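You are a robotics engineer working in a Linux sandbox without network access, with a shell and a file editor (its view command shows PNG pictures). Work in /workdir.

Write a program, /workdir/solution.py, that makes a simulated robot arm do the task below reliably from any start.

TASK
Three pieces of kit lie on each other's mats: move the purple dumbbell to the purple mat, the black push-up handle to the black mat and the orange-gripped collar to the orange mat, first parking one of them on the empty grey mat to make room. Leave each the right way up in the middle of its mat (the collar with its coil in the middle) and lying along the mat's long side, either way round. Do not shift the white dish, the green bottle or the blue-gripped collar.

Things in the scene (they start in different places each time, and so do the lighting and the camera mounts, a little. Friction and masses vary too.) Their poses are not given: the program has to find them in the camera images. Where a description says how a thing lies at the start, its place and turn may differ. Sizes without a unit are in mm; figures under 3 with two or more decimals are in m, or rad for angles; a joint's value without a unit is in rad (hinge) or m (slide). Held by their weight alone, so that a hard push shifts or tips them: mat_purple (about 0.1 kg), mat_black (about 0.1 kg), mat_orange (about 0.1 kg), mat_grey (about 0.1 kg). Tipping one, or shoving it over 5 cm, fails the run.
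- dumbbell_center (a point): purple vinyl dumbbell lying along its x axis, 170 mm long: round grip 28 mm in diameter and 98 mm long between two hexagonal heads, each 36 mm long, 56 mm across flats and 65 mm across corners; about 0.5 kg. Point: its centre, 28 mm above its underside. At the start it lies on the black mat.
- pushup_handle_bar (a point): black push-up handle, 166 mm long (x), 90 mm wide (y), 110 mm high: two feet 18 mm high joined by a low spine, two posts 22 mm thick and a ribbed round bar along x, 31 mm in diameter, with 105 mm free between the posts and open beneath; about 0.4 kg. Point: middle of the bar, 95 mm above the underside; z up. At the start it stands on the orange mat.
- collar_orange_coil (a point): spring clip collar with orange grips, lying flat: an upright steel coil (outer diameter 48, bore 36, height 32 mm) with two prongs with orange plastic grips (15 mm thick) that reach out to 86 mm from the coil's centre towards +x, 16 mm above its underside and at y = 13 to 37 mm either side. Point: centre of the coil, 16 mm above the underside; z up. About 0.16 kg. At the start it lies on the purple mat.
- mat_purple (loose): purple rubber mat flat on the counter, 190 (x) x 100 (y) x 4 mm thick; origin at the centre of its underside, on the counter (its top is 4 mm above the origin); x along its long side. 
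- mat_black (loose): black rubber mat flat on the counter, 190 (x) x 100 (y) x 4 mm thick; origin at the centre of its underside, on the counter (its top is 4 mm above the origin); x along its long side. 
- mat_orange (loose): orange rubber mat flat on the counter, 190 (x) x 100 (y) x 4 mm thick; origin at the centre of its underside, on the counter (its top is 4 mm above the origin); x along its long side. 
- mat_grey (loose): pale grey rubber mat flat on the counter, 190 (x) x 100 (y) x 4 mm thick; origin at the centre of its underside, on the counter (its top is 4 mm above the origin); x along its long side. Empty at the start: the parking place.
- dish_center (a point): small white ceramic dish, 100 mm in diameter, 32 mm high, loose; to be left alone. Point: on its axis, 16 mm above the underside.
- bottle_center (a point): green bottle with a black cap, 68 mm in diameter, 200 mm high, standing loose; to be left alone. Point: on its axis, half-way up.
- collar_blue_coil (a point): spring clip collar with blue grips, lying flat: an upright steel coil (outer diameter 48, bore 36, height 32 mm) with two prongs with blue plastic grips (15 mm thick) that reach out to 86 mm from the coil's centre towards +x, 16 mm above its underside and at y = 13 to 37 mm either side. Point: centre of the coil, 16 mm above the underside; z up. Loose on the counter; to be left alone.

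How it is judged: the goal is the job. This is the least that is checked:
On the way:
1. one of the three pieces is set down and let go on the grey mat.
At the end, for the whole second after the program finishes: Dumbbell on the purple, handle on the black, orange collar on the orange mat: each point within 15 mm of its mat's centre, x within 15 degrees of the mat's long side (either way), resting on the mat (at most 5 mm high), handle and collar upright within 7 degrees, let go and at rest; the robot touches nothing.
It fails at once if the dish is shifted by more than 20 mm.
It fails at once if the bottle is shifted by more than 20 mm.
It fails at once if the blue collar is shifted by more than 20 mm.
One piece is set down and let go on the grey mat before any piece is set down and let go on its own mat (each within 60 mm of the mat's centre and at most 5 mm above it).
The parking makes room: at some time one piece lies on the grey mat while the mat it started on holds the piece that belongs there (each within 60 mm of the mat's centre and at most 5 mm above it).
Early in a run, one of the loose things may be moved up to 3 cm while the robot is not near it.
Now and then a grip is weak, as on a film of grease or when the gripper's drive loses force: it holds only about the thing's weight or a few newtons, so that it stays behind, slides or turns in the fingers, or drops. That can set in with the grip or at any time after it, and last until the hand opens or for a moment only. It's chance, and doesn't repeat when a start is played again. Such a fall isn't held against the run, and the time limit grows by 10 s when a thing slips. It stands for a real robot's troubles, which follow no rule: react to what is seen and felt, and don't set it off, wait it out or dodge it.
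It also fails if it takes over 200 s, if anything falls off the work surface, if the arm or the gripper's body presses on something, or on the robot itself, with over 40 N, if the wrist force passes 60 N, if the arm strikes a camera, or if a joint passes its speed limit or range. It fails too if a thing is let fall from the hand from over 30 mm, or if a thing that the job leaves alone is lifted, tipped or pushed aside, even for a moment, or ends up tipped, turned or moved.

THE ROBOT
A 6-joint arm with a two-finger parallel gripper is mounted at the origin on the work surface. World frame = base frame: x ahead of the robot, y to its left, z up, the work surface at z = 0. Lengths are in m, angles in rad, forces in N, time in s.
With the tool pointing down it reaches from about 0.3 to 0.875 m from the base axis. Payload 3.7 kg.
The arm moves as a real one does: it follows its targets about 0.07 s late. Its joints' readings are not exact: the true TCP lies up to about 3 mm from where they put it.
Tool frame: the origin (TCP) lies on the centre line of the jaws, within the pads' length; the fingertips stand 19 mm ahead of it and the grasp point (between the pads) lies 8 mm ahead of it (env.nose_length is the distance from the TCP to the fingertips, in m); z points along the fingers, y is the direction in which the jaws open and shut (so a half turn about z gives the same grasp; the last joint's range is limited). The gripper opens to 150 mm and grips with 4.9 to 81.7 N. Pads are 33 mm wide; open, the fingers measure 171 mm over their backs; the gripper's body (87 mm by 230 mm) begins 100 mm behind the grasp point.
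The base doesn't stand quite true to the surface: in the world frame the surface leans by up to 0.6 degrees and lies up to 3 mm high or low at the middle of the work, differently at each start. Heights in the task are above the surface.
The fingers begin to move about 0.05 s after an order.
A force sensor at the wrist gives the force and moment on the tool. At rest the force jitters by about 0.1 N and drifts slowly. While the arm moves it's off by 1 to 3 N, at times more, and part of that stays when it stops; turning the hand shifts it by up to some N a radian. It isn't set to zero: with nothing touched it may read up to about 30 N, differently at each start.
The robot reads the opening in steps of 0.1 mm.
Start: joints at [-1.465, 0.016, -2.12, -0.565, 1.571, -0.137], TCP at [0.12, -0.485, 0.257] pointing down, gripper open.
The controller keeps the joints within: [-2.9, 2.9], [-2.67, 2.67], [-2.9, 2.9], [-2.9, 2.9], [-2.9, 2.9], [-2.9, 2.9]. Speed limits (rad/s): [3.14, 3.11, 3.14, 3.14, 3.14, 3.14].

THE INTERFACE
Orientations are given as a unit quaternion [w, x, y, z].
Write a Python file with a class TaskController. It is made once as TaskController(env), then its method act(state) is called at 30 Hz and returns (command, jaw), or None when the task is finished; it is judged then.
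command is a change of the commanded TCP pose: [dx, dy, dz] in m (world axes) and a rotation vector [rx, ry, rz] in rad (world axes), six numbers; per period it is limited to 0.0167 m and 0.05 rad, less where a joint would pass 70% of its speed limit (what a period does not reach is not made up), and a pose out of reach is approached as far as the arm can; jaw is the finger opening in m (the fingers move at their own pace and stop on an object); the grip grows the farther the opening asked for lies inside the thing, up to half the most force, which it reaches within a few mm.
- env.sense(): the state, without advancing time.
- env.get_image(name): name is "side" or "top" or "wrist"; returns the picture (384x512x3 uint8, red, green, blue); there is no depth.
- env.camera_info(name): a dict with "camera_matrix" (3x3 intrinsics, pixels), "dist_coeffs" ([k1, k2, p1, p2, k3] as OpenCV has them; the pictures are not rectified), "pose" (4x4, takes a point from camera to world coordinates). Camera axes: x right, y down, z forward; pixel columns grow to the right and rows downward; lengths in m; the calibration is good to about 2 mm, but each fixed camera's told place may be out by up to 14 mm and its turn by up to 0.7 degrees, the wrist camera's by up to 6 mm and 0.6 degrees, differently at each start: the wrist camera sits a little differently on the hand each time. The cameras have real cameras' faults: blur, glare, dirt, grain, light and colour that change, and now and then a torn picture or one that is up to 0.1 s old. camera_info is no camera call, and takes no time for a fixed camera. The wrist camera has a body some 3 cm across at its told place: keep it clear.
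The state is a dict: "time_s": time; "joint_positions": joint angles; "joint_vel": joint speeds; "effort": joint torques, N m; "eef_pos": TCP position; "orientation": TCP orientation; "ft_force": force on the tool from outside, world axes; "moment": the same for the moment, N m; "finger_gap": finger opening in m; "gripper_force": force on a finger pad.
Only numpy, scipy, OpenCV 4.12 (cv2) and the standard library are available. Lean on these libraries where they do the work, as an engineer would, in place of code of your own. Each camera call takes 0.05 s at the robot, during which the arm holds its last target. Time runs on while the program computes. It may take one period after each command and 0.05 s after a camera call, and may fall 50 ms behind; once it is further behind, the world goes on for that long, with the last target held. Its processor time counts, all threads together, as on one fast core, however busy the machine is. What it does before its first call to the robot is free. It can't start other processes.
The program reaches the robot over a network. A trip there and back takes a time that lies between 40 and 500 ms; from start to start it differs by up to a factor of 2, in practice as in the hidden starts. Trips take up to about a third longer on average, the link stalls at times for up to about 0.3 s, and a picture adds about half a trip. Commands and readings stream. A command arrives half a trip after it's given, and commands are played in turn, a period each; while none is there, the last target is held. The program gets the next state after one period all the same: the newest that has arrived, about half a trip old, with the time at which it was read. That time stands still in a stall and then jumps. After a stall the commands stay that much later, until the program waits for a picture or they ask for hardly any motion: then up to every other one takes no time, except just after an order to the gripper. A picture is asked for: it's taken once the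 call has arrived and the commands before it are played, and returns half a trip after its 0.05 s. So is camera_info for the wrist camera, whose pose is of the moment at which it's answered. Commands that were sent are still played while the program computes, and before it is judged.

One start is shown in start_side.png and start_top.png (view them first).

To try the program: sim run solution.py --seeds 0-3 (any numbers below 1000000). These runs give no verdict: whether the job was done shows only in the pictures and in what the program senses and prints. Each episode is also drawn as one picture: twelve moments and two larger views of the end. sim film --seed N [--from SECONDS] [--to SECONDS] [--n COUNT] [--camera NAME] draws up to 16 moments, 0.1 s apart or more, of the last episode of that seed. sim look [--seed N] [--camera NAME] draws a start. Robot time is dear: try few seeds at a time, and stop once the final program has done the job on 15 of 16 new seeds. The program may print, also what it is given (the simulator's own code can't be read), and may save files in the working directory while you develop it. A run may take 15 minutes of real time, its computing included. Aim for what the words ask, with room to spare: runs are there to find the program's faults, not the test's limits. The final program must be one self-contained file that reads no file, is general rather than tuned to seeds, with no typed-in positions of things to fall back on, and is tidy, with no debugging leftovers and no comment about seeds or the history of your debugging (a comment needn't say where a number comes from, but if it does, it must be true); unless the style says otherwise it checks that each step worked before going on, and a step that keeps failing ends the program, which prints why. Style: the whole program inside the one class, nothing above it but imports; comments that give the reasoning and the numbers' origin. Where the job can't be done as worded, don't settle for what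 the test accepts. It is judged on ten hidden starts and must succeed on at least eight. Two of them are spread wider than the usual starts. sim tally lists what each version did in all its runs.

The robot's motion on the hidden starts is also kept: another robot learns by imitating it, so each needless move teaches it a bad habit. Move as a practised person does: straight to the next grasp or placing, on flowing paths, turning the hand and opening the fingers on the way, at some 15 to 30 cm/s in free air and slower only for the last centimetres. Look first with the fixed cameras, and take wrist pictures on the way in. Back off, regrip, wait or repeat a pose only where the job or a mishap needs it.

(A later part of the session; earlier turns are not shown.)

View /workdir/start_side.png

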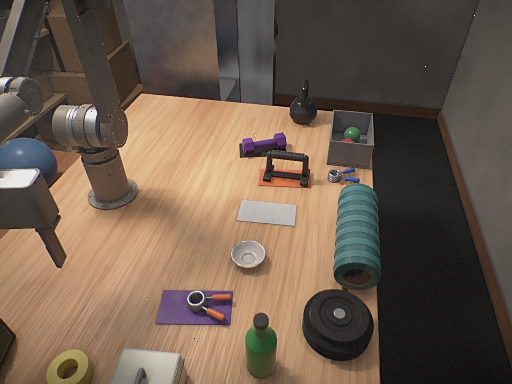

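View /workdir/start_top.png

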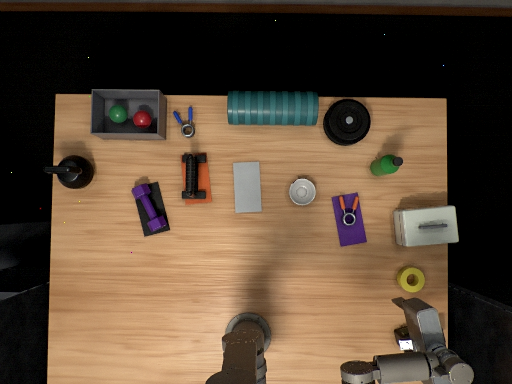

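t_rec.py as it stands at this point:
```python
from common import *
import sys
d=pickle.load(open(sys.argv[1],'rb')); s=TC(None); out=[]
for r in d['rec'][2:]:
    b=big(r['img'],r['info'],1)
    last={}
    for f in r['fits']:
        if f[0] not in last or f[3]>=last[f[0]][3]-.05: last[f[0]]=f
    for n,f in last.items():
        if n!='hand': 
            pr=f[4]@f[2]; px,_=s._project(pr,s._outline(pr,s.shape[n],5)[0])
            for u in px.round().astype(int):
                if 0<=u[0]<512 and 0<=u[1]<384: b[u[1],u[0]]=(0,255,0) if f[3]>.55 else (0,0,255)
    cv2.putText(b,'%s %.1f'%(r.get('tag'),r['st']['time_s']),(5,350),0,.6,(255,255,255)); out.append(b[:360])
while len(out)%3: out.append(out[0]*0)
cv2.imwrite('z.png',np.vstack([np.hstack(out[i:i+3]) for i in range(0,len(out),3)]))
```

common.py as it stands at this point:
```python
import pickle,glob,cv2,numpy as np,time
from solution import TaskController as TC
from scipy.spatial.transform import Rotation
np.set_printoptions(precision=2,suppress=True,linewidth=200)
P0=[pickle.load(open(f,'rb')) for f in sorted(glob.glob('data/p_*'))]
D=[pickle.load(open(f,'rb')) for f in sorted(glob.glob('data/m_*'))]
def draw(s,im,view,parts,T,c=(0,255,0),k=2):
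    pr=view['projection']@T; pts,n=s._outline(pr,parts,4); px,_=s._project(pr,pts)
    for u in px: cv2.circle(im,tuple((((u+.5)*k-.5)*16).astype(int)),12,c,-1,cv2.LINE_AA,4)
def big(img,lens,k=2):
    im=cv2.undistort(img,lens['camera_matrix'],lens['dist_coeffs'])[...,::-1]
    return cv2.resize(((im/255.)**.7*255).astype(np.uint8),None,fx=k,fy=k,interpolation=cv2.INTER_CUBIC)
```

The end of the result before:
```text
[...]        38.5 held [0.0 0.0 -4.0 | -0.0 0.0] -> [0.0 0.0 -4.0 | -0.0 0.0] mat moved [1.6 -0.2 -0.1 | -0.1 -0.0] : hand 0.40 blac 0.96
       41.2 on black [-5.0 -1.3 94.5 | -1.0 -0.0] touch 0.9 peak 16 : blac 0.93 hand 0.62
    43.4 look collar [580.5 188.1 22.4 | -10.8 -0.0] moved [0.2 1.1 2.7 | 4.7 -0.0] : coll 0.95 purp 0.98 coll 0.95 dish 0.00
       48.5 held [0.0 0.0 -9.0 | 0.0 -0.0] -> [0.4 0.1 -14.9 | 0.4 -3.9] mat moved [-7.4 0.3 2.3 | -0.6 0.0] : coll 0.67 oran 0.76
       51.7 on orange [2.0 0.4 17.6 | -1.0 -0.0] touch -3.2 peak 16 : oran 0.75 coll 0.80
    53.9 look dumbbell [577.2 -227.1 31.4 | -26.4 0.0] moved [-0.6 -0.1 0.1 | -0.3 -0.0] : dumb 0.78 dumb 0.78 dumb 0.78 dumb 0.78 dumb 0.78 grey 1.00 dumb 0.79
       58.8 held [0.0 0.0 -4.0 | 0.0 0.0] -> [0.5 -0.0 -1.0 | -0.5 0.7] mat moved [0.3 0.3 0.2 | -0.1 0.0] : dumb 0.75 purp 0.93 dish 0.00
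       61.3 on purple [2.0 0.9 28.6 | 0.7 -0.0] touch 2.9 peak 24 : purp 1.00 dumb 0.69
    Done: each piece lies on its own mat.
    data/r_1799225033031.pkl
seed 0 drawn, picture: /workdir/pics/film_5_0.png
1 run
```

```bash
cd /workdir; python3 t_rec.py data/r_1799225033031.pkl; cat > t_log.py <<'E'
from common import *
import sys
d=pickle.load(open(sys.argv[1],'rb')); a,b=map(float,sys.argv[2:4]); k=int(sys.argv[4]) if len(sys.argv)>4 else 2
for t,st,h,j in [l for l in d['log'] if a<=l[1]['time_s']<=b][::k]:
    print(t,'%.2f'%st['time_s'],'cmd',(h[:3]*1e3).round(1),'at',(st['eef_pos']*1e3).round(1),'jaw %.1f gap %.1f F %.1f'%(j*1e3,st['finger_gap']*1e3,st['gripper_force']),st['ft_force'].round(1),st['moment'].round(2))
E
python3 t_log.py data/r_1799225033031.pkl 5.4 8.3; echo;  python3 t_log.py data/r_1799225033031.pkl 30 33; echo; python3 t_log.py data/r_1799225033031.pkl 13.6 16.8
```

View /workdir/z.png

View /workdir/pics/film_5_0.png

```text
grasp 5.70 cmd [625.9 -25.2 121.8] at [625.1 -25.3 122.3] jaw 54.0 gap 54.0 F 0.0 [ -1.    5.5 -14.2] [0.05 0.04 0.02]
grasp 5.77 cmd [628.1 -25.5 120.9] at [625.3 -25.4 122.4] jaw 54.0 gap 54.0 F 0.0 [ -0.7   5.4 -14.4] [0.06 0.06 0.02]
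grasp 5.83 cmd [633.3 -25.9 118.4] at [625.3 -25.4 122.4] jaw 54.0 gap 54.0 F 0.0 [ -0.8   5.4 -14.3] [0.05 0.04 0.03]
grasp 5.89 cmd [640.8 -26.7 112.6] at [625.4 -25.4 122.5] jaw 54.0 gap 54.0 F 0.0 [ -0.9   5.4 -14.3] [0.06 0.04 0.03]
grasp 5.97 cmd [647.  -27.2 102.4] at [625.4 -25.4 122.5] jaw 54.0 gap 54.0 F 0.0 [ -0.8   5.3 -14.2] [0.05 0.04 0.02]
grasp 6.03 cmd [648.5 -27.4  89.1] at [625.7 -25.4 122.7] jaw 54.0 gap 54.0 F 0.0 [ -1.1   5.8 -14.1] [0.06 0.08 0.02]
grasp 6.09 cmd [648.5 -27.4  76.1] at [627.3 -25.7 122.9] jaw 54.0 gap 54.0 F 0.0 [ -1.3   5.9 -14.3] [0.06 0.11 0.01]
grasp 6.12 cmd [648.5 -27.4  65.4] at [628.5 -25.8 122.7] jaw 54.0 gap 54.0 F 0.0 [ -1.8   5.9 -14. ] [0.07 0.14 0.03]
grasp 6.18 cmd [648.5 -27.4  57.2] at [633.8 -26.6 120.9] jaw 54.0 gap 54.0 F 0.0 [ -1.9   5.5 -12.8] [0.07 0.14 0.02]
grasp 6.28 cmd [648.5 -27.4  50.9] at [644.4 -28.1 112.1] jaw 54.0 gap 54.0 F 0.0 [ -1.6   5.4 -13. ] [0.07 0.03 0.01]
grasp 6.37 cmd [648.5 -27.4  46.1] at [650.9 -28.9  98.2] jaw 54.0 gap 54.0 F 0.0 [  0.    5.  -13.4] [ 0.05 -0.08  0.02]
grasp 6.43 cmd [648.5 -27.4  42.4] at [651.1 -28.9  83.7] jaw 54.0 gap 54.0 F 0.0 [ -1.    5.4 -14.9] [0.06 0.02 0.03]
grasp 6.48 cmd [648.5 -27.4  39.9] at [649.7 -28.7  73.2] jaw 54.0 gap 54.0 F 0.0 [ -1.7   5.2 -15.5] [0.06 0.06 0.01]
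grasp 6.54 cmd [648.5 -27.4  38.4] at [648.7 -28.6  63.7] jaw 54.0 gap 54.0 F 0.0 [ -1.7   5.  -15. ] [0.07 0.07 0.02]
grasp 6.61 cmd [648.5 -27.4  37.9] at [648.7 -28.6  55.8] jaw 54.0 gap 54.0 F 0.0 [ -1.1   5.5 -14.9] [0.07 0.05 0.02]
grasp 6.67 cmd [648.5 -27.4  37.9] at [648.9 -28.5  50. ] jaw 18.0 gap 54.0 F 0.0 [ -0.5   5.6 -14.5] [0.07 0.02 0.03]
grasp 6.72 cmd [648.5 -27.4  37.9] at [648.6 -28.4  47.5] jaw 18.0 gap 54.0 F 0.0 [ -0.7   5.4 -14.6] [0.06 0.07 0.02]
grasp 6.78 cmd [648.5 -27.4  37.9] at [649.  -28.2  45. ] jaw 18.0 gap 54.0 F 0.0 [ -1.2   5.5 -14.2] [0.06 0.05 0.02]
grasp 6.88 cmd [648.5 -27.4  37.9] at [649.2 -27.9  41.2] jaw 18.0 gap 54.0 F 0.0 [ -0.6   5.8 -13.9] [0.06 0.04 0.02]
grasp 6.97 cmd [648.5 -27.4  37.9] at [648.8 -27.7  38.9] jaw 18.0 gap 54.0 F 0.0 [ -1.1   5.5 -14.4] [0.07 0.05 0.01]
grasp 7.03 cmd [648.5 -27.4  37.9] at [648.7 -27.7  38.3] jaw 18.0 gap 54.0 F 0.0 [ -0.9   5.5 -14.6] [0.07 0.06 0.03]
grasp 7.09 cmd [648.5 -27.4  37.9] at [648.7 -27.6  38.3] jaw 18.0 gap 51.2 F 0.0 [ -1.1   5.7 -14.3] [0.06 0.06 0.03]
grasp 7.16 cmd [648.5 -27.4  37.9] at [648.8 -27.6  38.3] jaw 18.0 gap 41.7 F 0.0 [ -0.9   5.7 -14.1] [0.07 0.06 0.01]
grasp 7.22 cmd [648.5 -27.4  37.9] at [648.8 -27.6  38.3] jaw 18.0 gap 30.6 F 0.0 [ -1.    5.7 -14.2] [0.07 0.06 0.03]
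carry 7.29 cmd [648.5 -27.4  38.8] at [648.8 -27.4  38.3] jaw 18.0 gap 27.5 F 40.8 [ -0.7   6.  -13.8] [0.17 0.   0.  ]
carry 7.36 cmd [648.5 -27.4  41.3] at [648.7 -27.4  38.3] jaw 18.0 gap 27.5 F 40.8 [ -0.2   5.5 -14.4] [ 0.11 -0.06 -0.01]
carry 7.43 cmd [648.4 -27.6  47.2] at [648.7 -27.4  38.3] jaw 18.0 gap 27.5 F 40.9 [ -0.7   5.5 -13.8] [0.02 0.05 0.12]
carry 7.50 cmd [648.  -28.4  56.9] at [648.7 -27.4  38.3] jaw 18.0 gap 27.8 F 11.8 [  0.1   5.5 -14.3] [ 0.09 -0.13  0.07]
carry 7.57 cmd [646.7 -30.7  69.8] at [648.7 -27.4  38.3] jaw 18.0 gap 27.8 F 10.8 [  0.1   5.6 -14.3] [ 0.08 -0.14  0.07]
carry 7.62 cmd [643.9 -35.8  82.2] at [648.7 -27.4  38.3] jaw 18.0 gap 27.8 F 10.8 [ -0.    5.7 -14.2] [ 0.09 -0.12  0.08]
carry 7.67 cmd [639.3 -44.3  90.4] at [648.7 -27.4  38.4] jaw 18.0 gap 27.8 F 10.8 [ -0.6   5.6 -15.5] [ 0.07 -0.03  0.08]
carry 7.74 cmd [633.1 -55.5  92.7] at [648.  -27.4  39.2] jaw 18.0 gap 27.8 F 10.8 [ -0.5   5.2 -16. ] [-0.1  -0.02  0.07]
carry 7.83 cmd [625.9 -68.7  92.6] at [646.7 -27.3  44.3] jaw 18.0 gap 27.8 F 10.8 [ -0.5   5.  -16.9] [-0.19 -0.    0.04]
carry 7.90 cmd [618.1 -82.9  92.5] at [645.8 -27.4  54.6] jaw 18.0 gap 27.1 F 10.2 [ -1.9   8.4 -12.6] [0.55 0.18 0.05]
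carry 7.95 cmd [610.9 -96.1  92.4] at [646.7 -28.2  63.5] jaw 18.0 gap 21.6 F 0.0 [ -0.6   6.3 -13.8] [ 0.09 -0.01  0.03]
carry 8.01 cmd [ 606.3 -104.6   92.3] at [645.6 -30.7  73.4] jaw 18.0 gap 19.0 F 0.0 [ -0.9   6.1 -15.3] [0.16 0.03 0.02]
carry 8.06 cmd [ 604.1 -108.6   92.3] at [644.1 -34.8  82.9] jaw 18.0 gap 18.3 F 0.0 [ -0.3   7.1 -14.4] [0.16 0.02 0.02]
look 8.16 cmd [ 604.  -108.8   92.5] at [638.8 -49.   96.2] jaw 54.0 gap 18.0 F 0.0 [ -0.4   6.4 -11.6] [ 0.14 -0.04  0.01]
look 8.21 cmd [ 604.  -108.8   93.8] at [633.1 -58.4  96.6] jaw 54.0 gap 18.0 F 0.0 [ -1.6   7.3 -12.5] [0.12 0.03 0.03]
look 8.28 cmd [ 604.  -108.7   97.9] at [622.9 -74.   94.1] jaw 54.0 gap 18.0 F 0.0 [  0.1   6.5 -14.9] [0.1  0.06 0.02]

grasp 30.05 cmd [612.1 -34.  239.7] at [611.6 -34.1 240. ] jaw 57.0 gap 57.0 F 0.0 [ -0.8   5.8 -14.2] [0.06 0.05 0.03]
grasp 30.15 cmd [614.4 -33.8 238.9] at [611.6 -34.2 240. ] jaw 57.0 gap 57.0 F 0.0 [ -1.    5.4 -14. ] [0.06 0.04 0.01]
grasp 30.15 cmd [619.8 -33.2 236.8] at [611.6 -34.2 240. ] jaw 57.0 gap 57.0 F 0.0 [ -1.    5.4 -14. ] [0.06 0.04 0.01]
grasp 30.15 cmd [628.7 -32.3 232.6] at [611.6 -34.2 240. ] jaw 57.0 gap 57.0 F 0.0 [ -1.    5.4 -14. ] [0.06 0.04 0.01]
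grasp 30.34 cmd [639.6 -31.1 225.1] at [611.6 -34.2 240. ] jaw 57.0 gap 57.0 F 0.0 [ -0.8   5.6 -14. ] [0.06 0.04 0.01]
grasp 30.41 cmd [649.1 -30.1 213.3] at [611.6 -34.2 239.9] jaw 57.0 gap 57.0 F 0.0 [ -0.8   5.5 -14.2] [0.06 0.04 0.02]
grasp 30.48 cmd [653.9 -29.6 197.7] at [611.5 -34.2 239.9] jaw 57.0 gap 57.0 F 0.0 [ -0.9   5.5 -14.3] [0.05 0.03 0.01]
grasp 30.56 cmd [654.2 -29.6 180.2] at [611.5 -34.2 239.7] jaw 57.0 gap 57.0 F 0.0 [ -1.1   5.3 -13.8] [0.05 0.04 0.01]
grasp 30.62 cmd [654.2 -29.6 162.7] at [612.2 -34.3 238.9] jaw 57.0 gap 57.0 F 0.0 [ -1.9   5.1 -14.4] [0.07 0.11 0.02]
grasp 30.68 cmd [654.2 -29.6 147.5] at [614.9 -34.4 238.1] jaw 57.0 gap 57.0 F 0.0 [ -2.2   5.  -13.4] [0.05 0.13 0.01]
grasp 30.75 cmd [654.2 -29.6 135.6] at [621.4 -33.9 236. ] jaw 57.0 gap 57.0 F 0.0 [ -3.1   5.8 -13.6] [0.04 0.14 0.02]
grasp 30.83 cmd [654.2 -29.6 126.5] at [634.6 -32.7 230.1] jaw 57.0 gap 57.0 F 0.0 [ -0.3   5.6 -13.2] [0.04 0.05 0.03]
grasp 30.88 cmd [654.2 -29.6 119.5] at [643.3 -31.9 223.6] jaw 57.0 gap 57.0 F 0.0 [ -0.7   5.3 -12.9] [0.04 0.   0.02]
grasp 30.95 cmd [654.2 -29.6 114.2] at [652.5 -31.  210.6] jaw 57.0 gap 57.0 F 0.0 [  0.1   5.  -11.5] [ 0.06 -0.1   0.02]
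grasp 31.02 cmd [654.2 -29.6 110.1] at [656.5 -30.6 193.9] jaw 57.0 gap 57.0 F 0.0 [ -0.2   5.6 -13.6] [ 0.05 -0.09  0.01]
grasp 31.08 cmd [654.2 -29.6 107.3] at [655.8 -30.4 175.2] jaw 57.0 gap 57.0 F 0.0 [ -0.5   4.9 -13.8] [0.04 0.02 0.03]
grasp 31.17 cmd [654.2 -29.6 105.4] at [654.  -30.2 152.8] jaw 57.0 gap 57.0 F 0.0 [ -1.2   5.4 -15.6] [0.06 0.04 0.02]
grasp 31.23 cmd [654.2 -29.6 104.5] at [653.4 -30.1 140. ] jaw 57.0 gap 57.0 F 0.0 [  0.    5.4 -15. ] [0.04 0.04 0.01]
grasp 31.30 cmd [654.2 -29.6 104.2] at [653.3 -30.  127.8] jaw 57.0 gap 57.0 F 0.0 [ -0.9   6.  -15.2] [0.05 0.04 0.  ]
grasp 31.36 cmd [654.2 -29.6 104.2] at [653.5 -30.1 121. ] jaw 21.0 gap 57.0 F 0.0 [ -1.2   5.3 -14.8] [0.06 0.03 0.01]
grasp 31.42 cmd [654.2 -29.6 104.2] at [653.8 -30.1 115.9] jaw 21.0 gap 57.0 F 0.0 [ -1.    4.8 -14.7] [0.04 0.03 0.02]
grasp 31.47 cmd [654.2 -29.6 104.2] at [654.  -30.2 112.7] jaw 21.0 gap 57.0 F 0.0 [ -1.6   5.5 -14.1] [0.05 0.03 0.02]
grasp 31.56 cmd [654.2 -29.6 104.2] at [654.3 -30.2 108.5] jaw 21.0 gap 57.0 F 0.0 [ -1.1   5.1 -14.2] [0.05 0.07 0.02]
grasp 31.62 cmd [654.2 -29.6 104.2] at [654.3 -30.2 106.5] jaw 21.0 gap 57.0 F 0.0 [ -1.2   5.2 -14. ] [0.04 0.05 0.02]
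grasp 31.69 cmd [654.2 -29.6 104.2] at [654.3 -30.1 105.3] jaw 21.0 gap 57.0 F 0.0 [ -1.    5.5 -14.4] [0.05 0.04 0.01]
grasp 31.72 cmd [654.2 -29.6 104.2] at [654.3 -30.1 105. ] jaw 21.0 gap 57.0 F 0.0 [ -0.9   5.4 -14.4] [0.06 0.05 0.02]
grasp 31.78 cmd [654.2 -29.6 104.2] at [654.4 -30.  104.8] jaw 21.0 gap 57.0 F 0.0 [ -0.9   5.3 -14.3] [0.05 0.03 0.02]
grasp 31.82 cmd [654.2 -29.6 104.2] at [654.4 -29.9 104.8] jaw 21.0 gap 55.0 F 0.0 [ -0.7   5.2 -13.9] [0.06 0.03 0.01]
grasp 31.82 cmd [654.2 -29.6 104.2] at [654.4 -29.9 104.8] jaw 21.0 gap 55.0 F 0.0 [ -0.7   5.2 -13.9] [0.06 0.03 0.01]
carry 32.00 cmd [654.2 -29.6 104.5] at [654.4 -29.8 104.8] jaw 21.0 gap 29.6 F 40.2 [ -0.4   4.5 -13.9] [ 0.06 -0.01 -0.01]
carry 32.10 cmd [654.2 -29.6 106. ] at [654.4 -29.8 104.8] jaw 21.0 gap 29.6 F 40.2 [ -0.2   4.9 -14.1] [ 0.04 -0.05  0.04]
carry 32.15 cmd [654.2 -29.6 110.2] at [654.4 -29.8 104.8] jaw 21.0 gap 29.6 F 26.7 [ -0.8   5.2 -13.6] [0.01 0.07 0.  ]
carry 32.22 cmd [654.1 -29.6 117.8] at [654.4 -29.7 104.8] jaw 21.0 gap 29.8 F 18.3 [ -0.5   5.1 -13.7] [ 0.03 -0.03  0.01]
carry 32.27 cmd [653.9 -29.6 129.2] at [654.4 -29.8 104.7] jaw 21.0 gap 29.8 F 17.9 [ -0.6   5.1 -13.8] [ 0.04 -0.05  0.01]
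carry 32.37 cmd [653.5 -29.7 141.4] at [654.4 -29.8 104.8] jaw 21.0 gap 29.8 F 17.9 [ -0.6   5.2 -13.7] [ 0.02 -0.06  0.  ]
carry 32.43 cmd [652.8 -29.8 151.2] at [654.4 -29.8 104.8] jaw 21.0 gap 29.8 F 17.9 [ -0.9   5.1 -12.9] [0.05 0.05 0.01]
carry 32.48 cmd [651.8 -29.9 157.2] at [654.4 -29.7 104.7] jaw 21.0 gap 29.8 F 17.9 [ -0.9   5.1 -12.7] [ 0.05  0.04 -0.  ]
carry 32.51 cmd [648.7 -30.3 159.1] at [654.4 -29.8 104.7] jaw 21.0 gap 29.8 F 17.9 [  0.5   5.2 -14. ] [-0.01 -0.24  0.01]
carry 32.58 cmd [643.2 -30.9 159. ] at [653.1 -29.6 105.1] jaw 21.0 gap 29.8 F 17.9 [ -0.5   5.  -16.5] [-0.03 -0.06  0.01]
carry 32.65 cmd [636.8 -31.7 158.9] at [651.9 -29.4 108.7] jaw 21.0 gap 29.8 F 17.9 [ -0.8   4.2 -17.6] [-0.06  0.03  0.01]
carry 32.70 cmd [632.3 -32.3 158.8] at [651.7 -29.4 114.7] jaw 21.0 gap 29.8 F 17.9 [ -0.4   5.3 -17.6] [-0.03  0.01  0.02]
carry 32.82 cmd [630.2 -32.5 158.7] at [653.  -29.5 137.5] jaw 21.0 gap 22.7 F 0.0 [ -0.7   4.5 -13.2] [0.03 0.02 0.02]
look 32.88 cmd [630.2 -32.5 159.3] at [653.4 -29.5 150. ] jaw 57.0 gap 21.4 F 0.0 [ -0.2   4.6 -13.3] [0.06 0.02 0.01]
look 32.97 cmd [630.2 -32.5 161.8] at [652.8 -29.5 159.7] jaw 57.0 gap 21.0 F 0.0 [ -0.6   5.1 -13.2] [0.07 0.03 0.01]

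down 13.84 cmd [ 551.3 -206.3   91.5] at [ 550.9 -205.8   91.7] jaw 18.0 gap 27.5 F 40.8 [  0.3   7.7 -19.7] [0.17 0.09 0.05]
down 13.92 cmd [ 553.2 -207.8   91. ] at [ 550.9 -205.8   91.7] jaw 18.0 gap 27.5 F 40.8 [  0.1   7.8 -19.6] [0.16 0.09 0.05]
down 13.99 cmd [ 557.3 -211.2   89.9] at [ 550.9 -205.8   91.7] jaw 18.0 gap 27.5 F 40.8 [  0.3   7.7 -19.4] [0.17 0.09 0.05]
down 14.04 cmd [ 562.7 -215.6   87.8] at [ 550.9 -205.8   91.7] jaw 18.0 gap 27.5 F 40.8 [  0.2   7.9 -19.6] [0.16 0.09 0.06]
down 14.11 cmd [ 568.1 -220.    84.8] at [ 550.9 -205.8   91.8] jaw 18.0 gap 27.5 F 40.8 [  0.2   7.9 -19.5] [0.17 0.09 0.05]
down 14.15 cmd [ 572.5 -223.6   80.6] at [ 550.9 -205.8   91.8] jaw 18.0 gap 27.5 F 40.8 [  0.2   8.  -19.5] [0.17 0.09 0.05]
down 14.21 cmd [ 575.  -225.6   75.1] at [ 551.  -205.9   91.8] jaw 18.0 gap 27.5 F 40.8 [ -0.1   8.  -19.7] [0.2  0.16 0.04]
down 14.27 cmd [ 575.3 -225.9   69.5] at [ 551.8 -206.4   92.1] jaw 18.0 gap 27.5 F 40.8 [ -0.9   8.  -19.7] [0.29 0.24 0.06]
down 14.38 cmd [ 575.3 -225.9   64.6] at [ 557.8 -211.1   91.7] jaw 18.0 gap 27.5 F 40.8 [  0.7   7.  -19. ] [0.18 0.09 0.06]
down 14.44 cmd [ 575.3 -225.9   60.4] at [ 561.1 -213.9   90.3] jaw 18.0 gap 27.5 F 40.8 [ -0.2   8.4 -20. ] [0.25 0.21 0.06]
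down 14.48 cmd [ 575.3 -225.9   56.7] at [ 564.3 -216.6   88.7] jaw 18.0 gap 27.5 F 40.8 [ -0.1   8.1 -18.8] [0.2  0.15 0.05]
down 14.55 cmd [ 575.3 -225.9   53.6] at [ 569.7 -221.2   85.2] jaw 18.0 gap 27.5 F 40.8 [  1.3   7.2 -19.1] [0.11 0.03 0.04]
down 14.64 cmd [ 575.3 -225.9   50.8] at [ 575.  -225.7   78.1] jaw 18.0 gap 27.5 F 40.8 [  1.7   6.4 -19.5] [ 0.05 -0.05  0.05]
down 14.71 cmd [ 575.3 -225.9   48.5] at [ 576.  -226.7   71.8] jaw 18.0 gap 27.5 F 40.8 [  0.8   7.2 -20. ] [0.13 0.07 0.04]
down 14.79 cmd [ 575.3 -225.9   46.4] at [ 575.3 -226.3   64.6] jaw 18.0 gap 27.5 F 40.8 [  0.6   7.6 -19.8] [0.19 0.1  0.05]
down 14.86 cmd [ 575.3 -225.9   44.7] at [ 574.8 -226.1   60.1] jaw 18.0 gap 27.5 F 40.8 [ -0.    7.4 -20.3] [0.18 0.12 0.04]
down 14.90 cmd [ 575.3 -225.9   43.2] at [ 574.8 -226.1   57.9] jaw 18.0 gap 27.5 F 40.8 [  0.2   7.3 -20.1] [0.18 0.11 0.05]
down 14.94 cmd [ 575.3 -225.9   41.9] at [ 574.9 -226.1   56. ] jaw 18.0 gap 27.5 F 40.8 [  0.3   7.3 -19.8] [0.18 0.09 0.05]
down 15.04 cmd [ 575.3 -225.9   40.7] at [ 575.2 -226.3   52. ] jaw 18.0 gap 27.5 F 40.8 [  0.2   7.5 -19.7] [0.17 0.1  0.04]
down 15.12 cmd [ 575.3 -225.9   39.8] at [ 575.3 -226.3   49.1] jaw 18.0 gap 27.5 F 40.8 [  0.1   7.8 -19.5] [0.18 0.11 0.05]
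down 15.16 cmd [ 575.3 -225.9   38.9] at [ 575.3 -226.3   48.1] jaw 18.0 gap 27.5 F 40.8 [  0.1   7.7 -19.8] [0.16 0.12 0.04]
down 15.22 cmd [ 575.3 -225.9   38.2] at [ 575.3 -226.3   46.1] jaw 18.0 gap 27.5 F 40.8 [  0.6   7.7 -19.4] [0.18 0.11 0.04]
down 15.32 cmd [ 575.3 -225.9   37.6] at [ 575.3 -226.3   43.9] jaw 18.0 gap 27.5 F 40.8 [  0.6   7.4 -19.7] [0.18 0.09 0.06]
down 15.38 cmd [ 575.3 -225.9   37. ] at [ 575.3 -226.3   42.6] jaw 18.0 gap 27.5 F 40.8 [  0.5   7.2 -19.8] [0.17 0.11 0.06]
down 15.46 cmd [ 575.3 -225.9   36.4] at [ 575.3 -226.3   41.2] jaw 18.0 gap 27.5 F 40.8 [  0.7   7.8 -19.4] [0.18 0.11 0.04]
down 15.51 cmd [ 575.3 -225.9   35.9] at [ 575.3 -226.3   40.5] jaw 18.0 gap 27.5 F 40.8 [  0.4   7.4 -19.8] [0.18 0.1  0.04]
down 15.57 cmd [ 575.3 -225.9   35.4] at [ 575.3 -226.3   39.7] jaw 18.0 gap 27.5 F 40.8 [  0.7   7.4 -19.7] [0.17 0.11 0.05]
down 15.66 cmd [ 575.3 -225.9   34.8] at [ 575.4 -226.2   38.7] jaw 18.0 gap 27.5 F 40.8 [  1.2   7.5 -20. ] [0.17 0.09 0.06]
down 15.70 cmd [ 575.3 -225.9   34.3] at [ 575.4 -226.1   38.3] jaw 18.0 gap 27.5 F 40.8 [  0.8   7.7 -19.5] [0.18 0.09 0.05]
down 15.78 cmd [ 575.3 -225.9   33.8] at [ 575.5 -226.2   37.7] jaw 18.0 gap 27.5 F 40.8 [  0.7   7.8 -17.4] [0.22 0.38 0.07]
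down 15.86 cmd [ 575.3 -225.9   35.4] at [ 575.7 -226.3   37.3] jaw 54.0 gap 27.5 F 40.8 [ -0.8   8.5 -12.2] [0.42 0.79 0.04]
down 15.93 cmd [ 575.3 -225.9   37.3] at [ 576.  -226.4   37.3] jaw 54.0 gap 27.5 F 40.8 [-1.8  9.  -8.9] [0.51 1.03 0.05]
down 15.98 cmd [ 575.3 -225.9   37.3] at [ 576.3 -226.5   37.3] jaw 54.0 gap 27.5 F 40.8 [-2.6  9.5 -5.2] [0.61 1.24 0.06]
down 16.02 cmd [ 575.3 -225.9   37.3] at [ 576.5 -226.6   37.3] jaw 54.0 gap 27.5 F 40.8 [-3.   9.3 -3. ] [0.69 1.36 0.05]
down 16.08 cmd [ 575.3 -225.9   37.3] at [ 576.8 -226.8   37.3] jaw 54.0 gap 27.5 F 40.8 [-3.6  9.6 -0.4] [0.77 1.54 0.06]
look 16.79 cmd [ 575.3 -225.9   38.4] at [ 575.5 -226.    37.4] jaw 54.0 gap 54.0 F 0.0 [  0.5   7.5 -14.6] [0.17 0.08 0.05]
```

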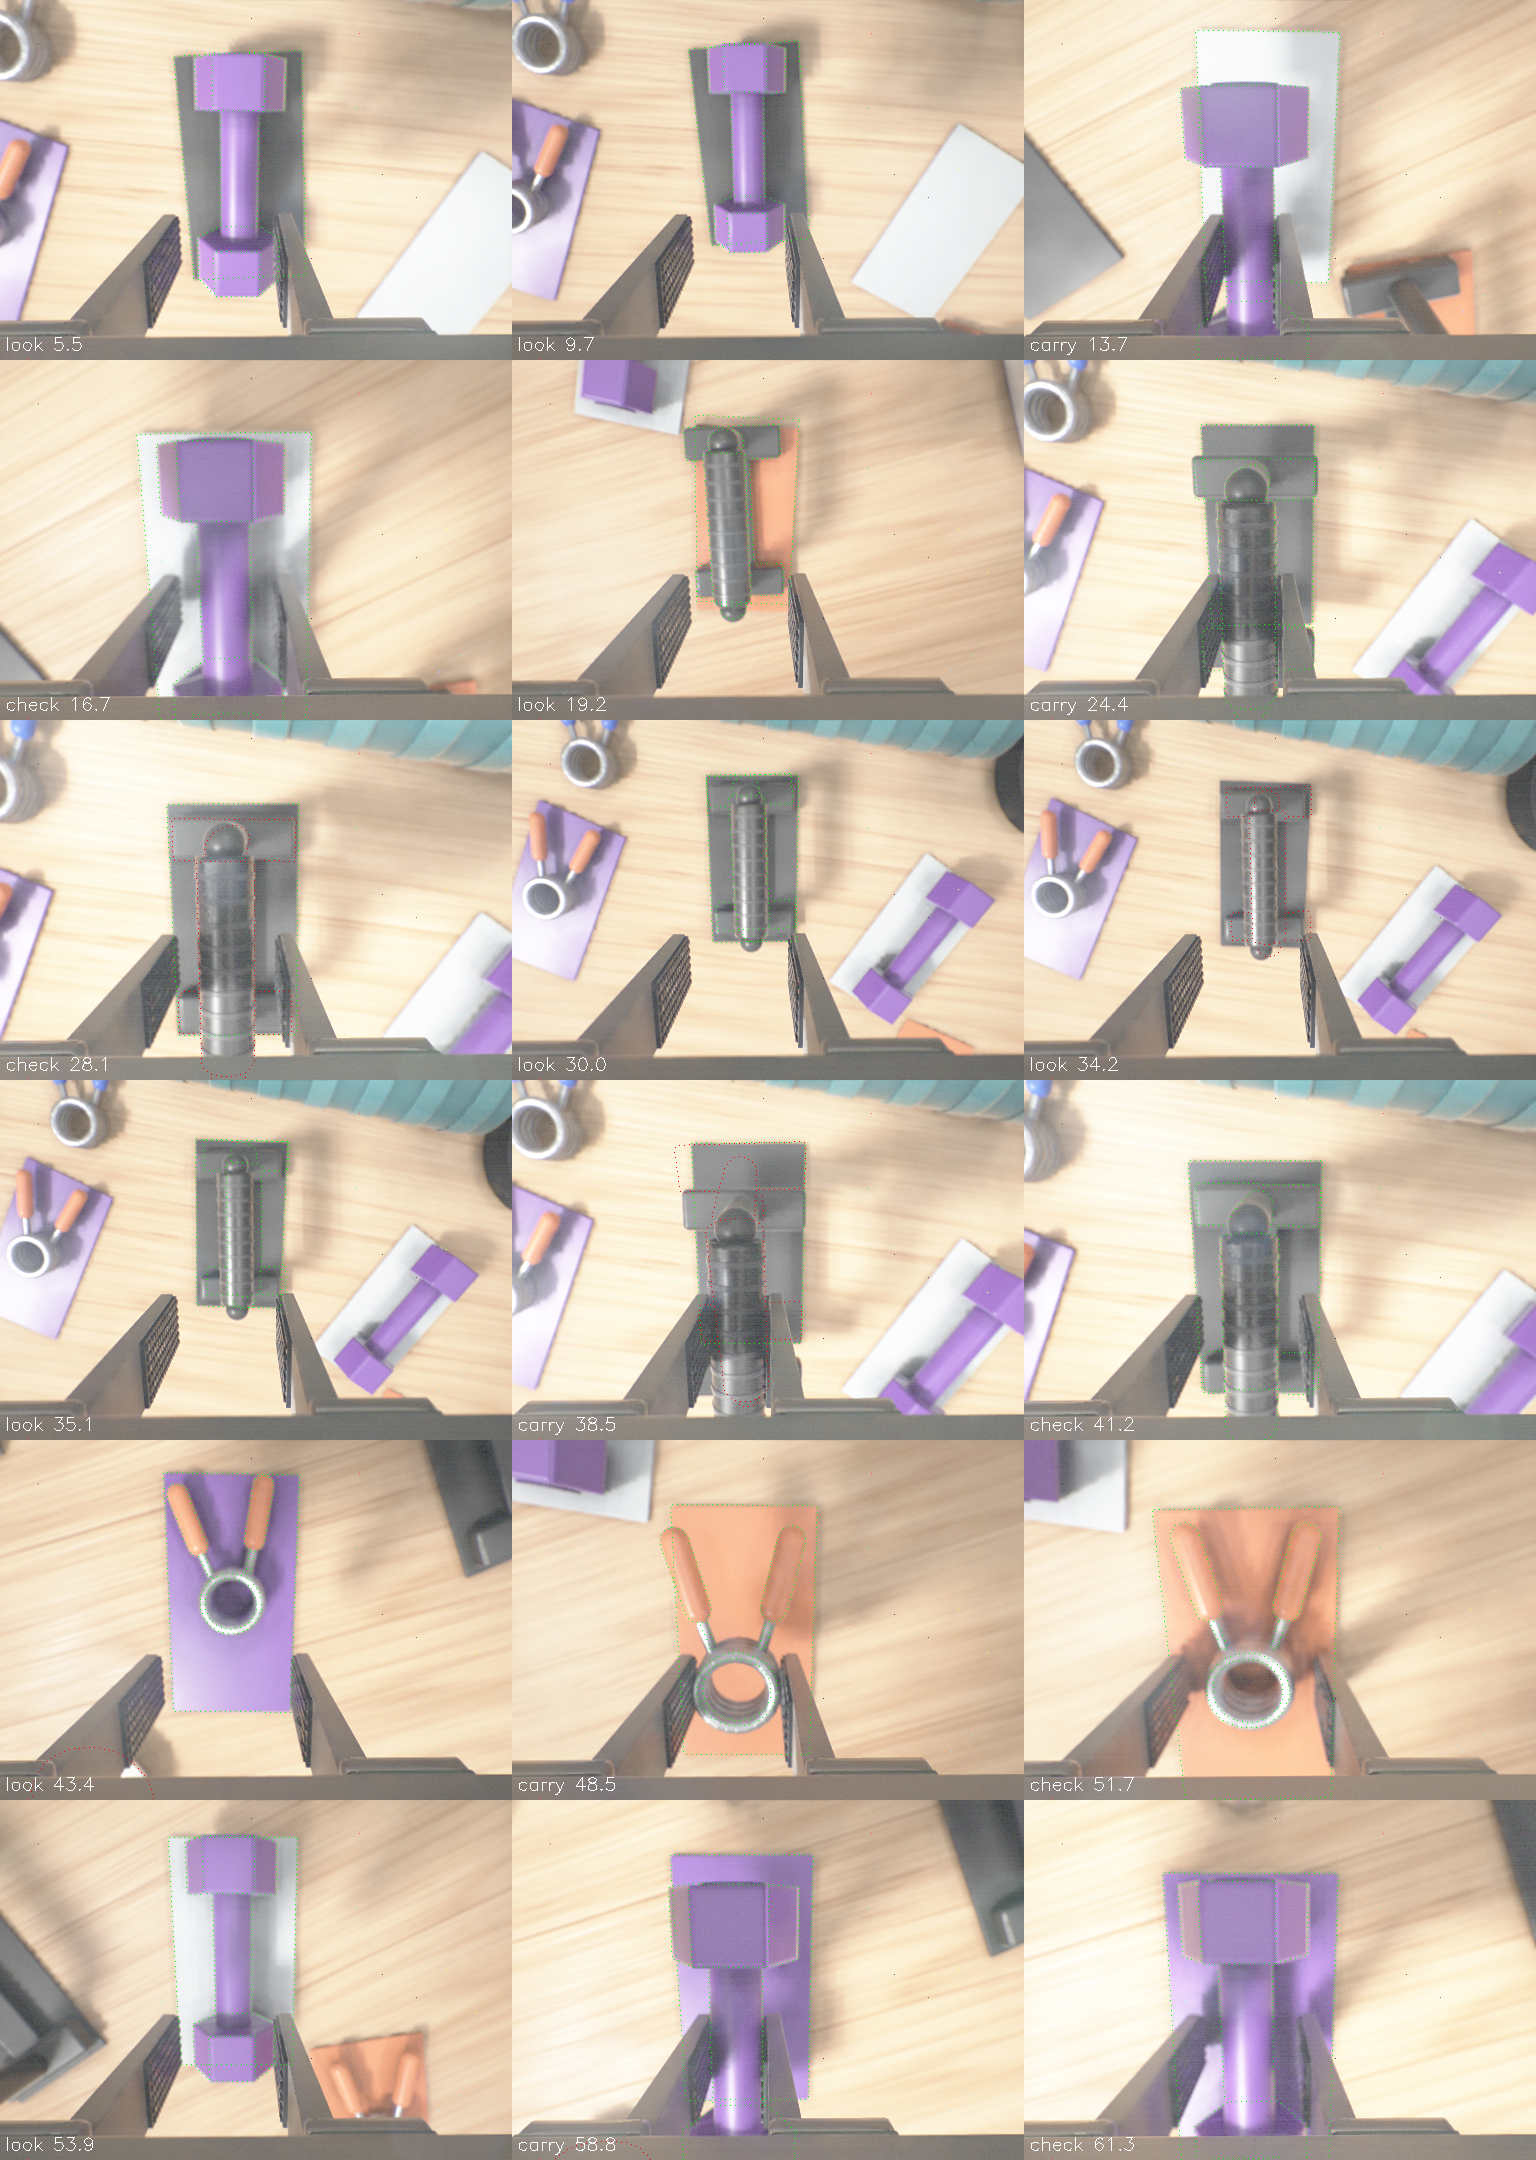

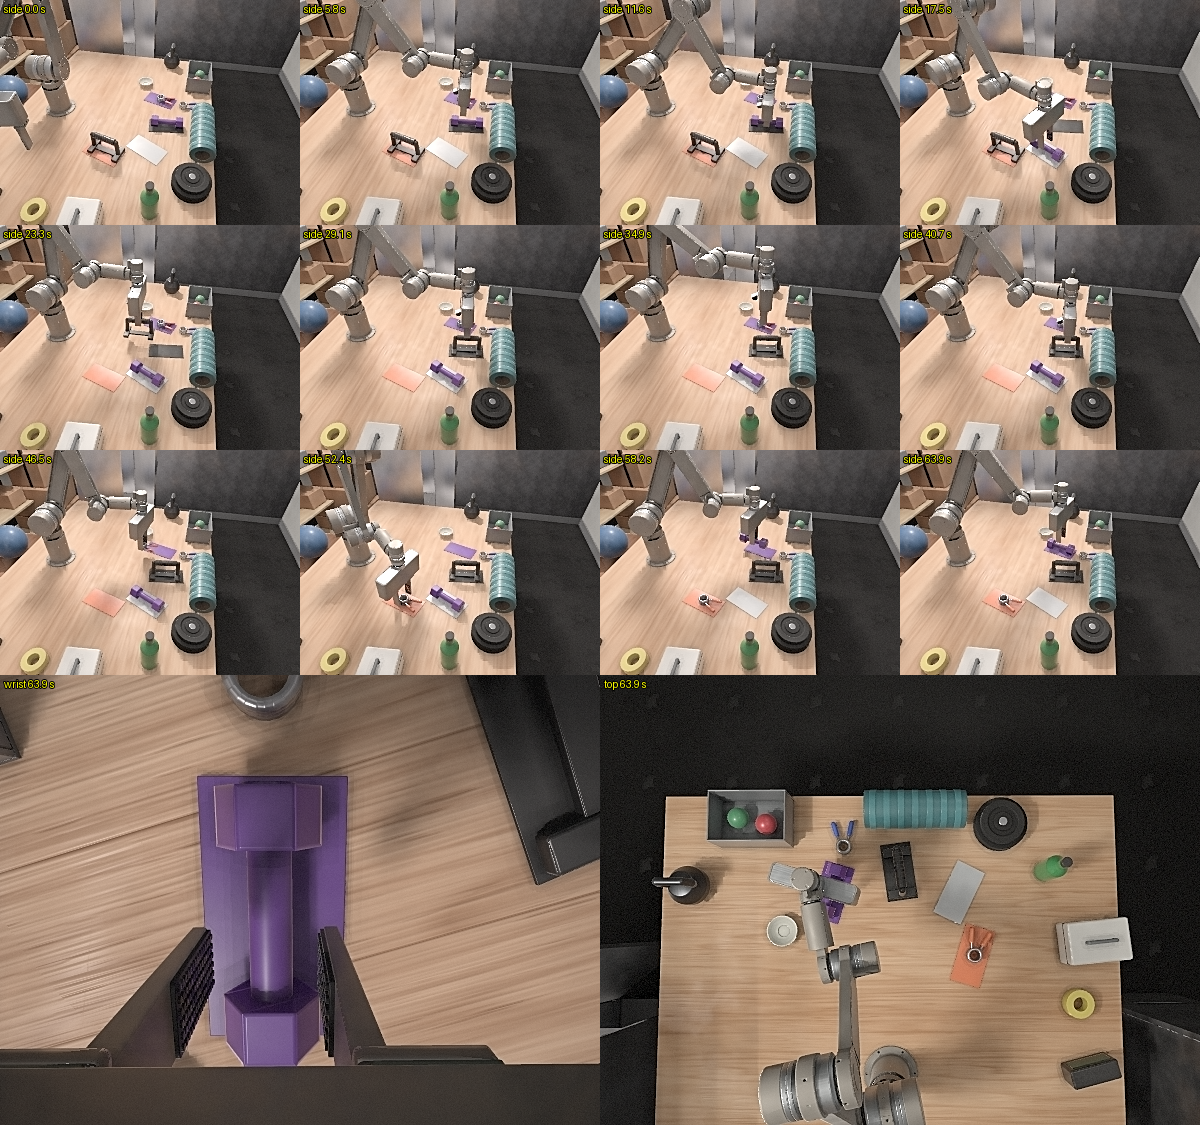

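```bash
cd /workdir; cat > t_zoom.py <<'E'
from common import *
import sys
d=pickle.load(open(sys.argv[1],'rb')); s=TC(None); out=[]
for i in map(int,sys.argv[2:]):
    r=d['rec'][i+2]; b=big(r['img'],r['info'],2); b=((b/255.)**(1/.7)*255).astype(np.uint8); raw=b.copy()
    last={f[0]:f for f in r['fits']}
    for n,f in last.items():
        if n!='hand': draw(s,b,dict(projection=f[4]),s.shape[n],f[2])
    out.append(np.vstack([raw[:680,260:720],b[:680,260:720]]))
cv2.imwrite('z.png',np.hstack(out))
E
python3 t_zoom.py data/r_1799225033031.pkl 4 6 8 13
```

View /workdir/z.png

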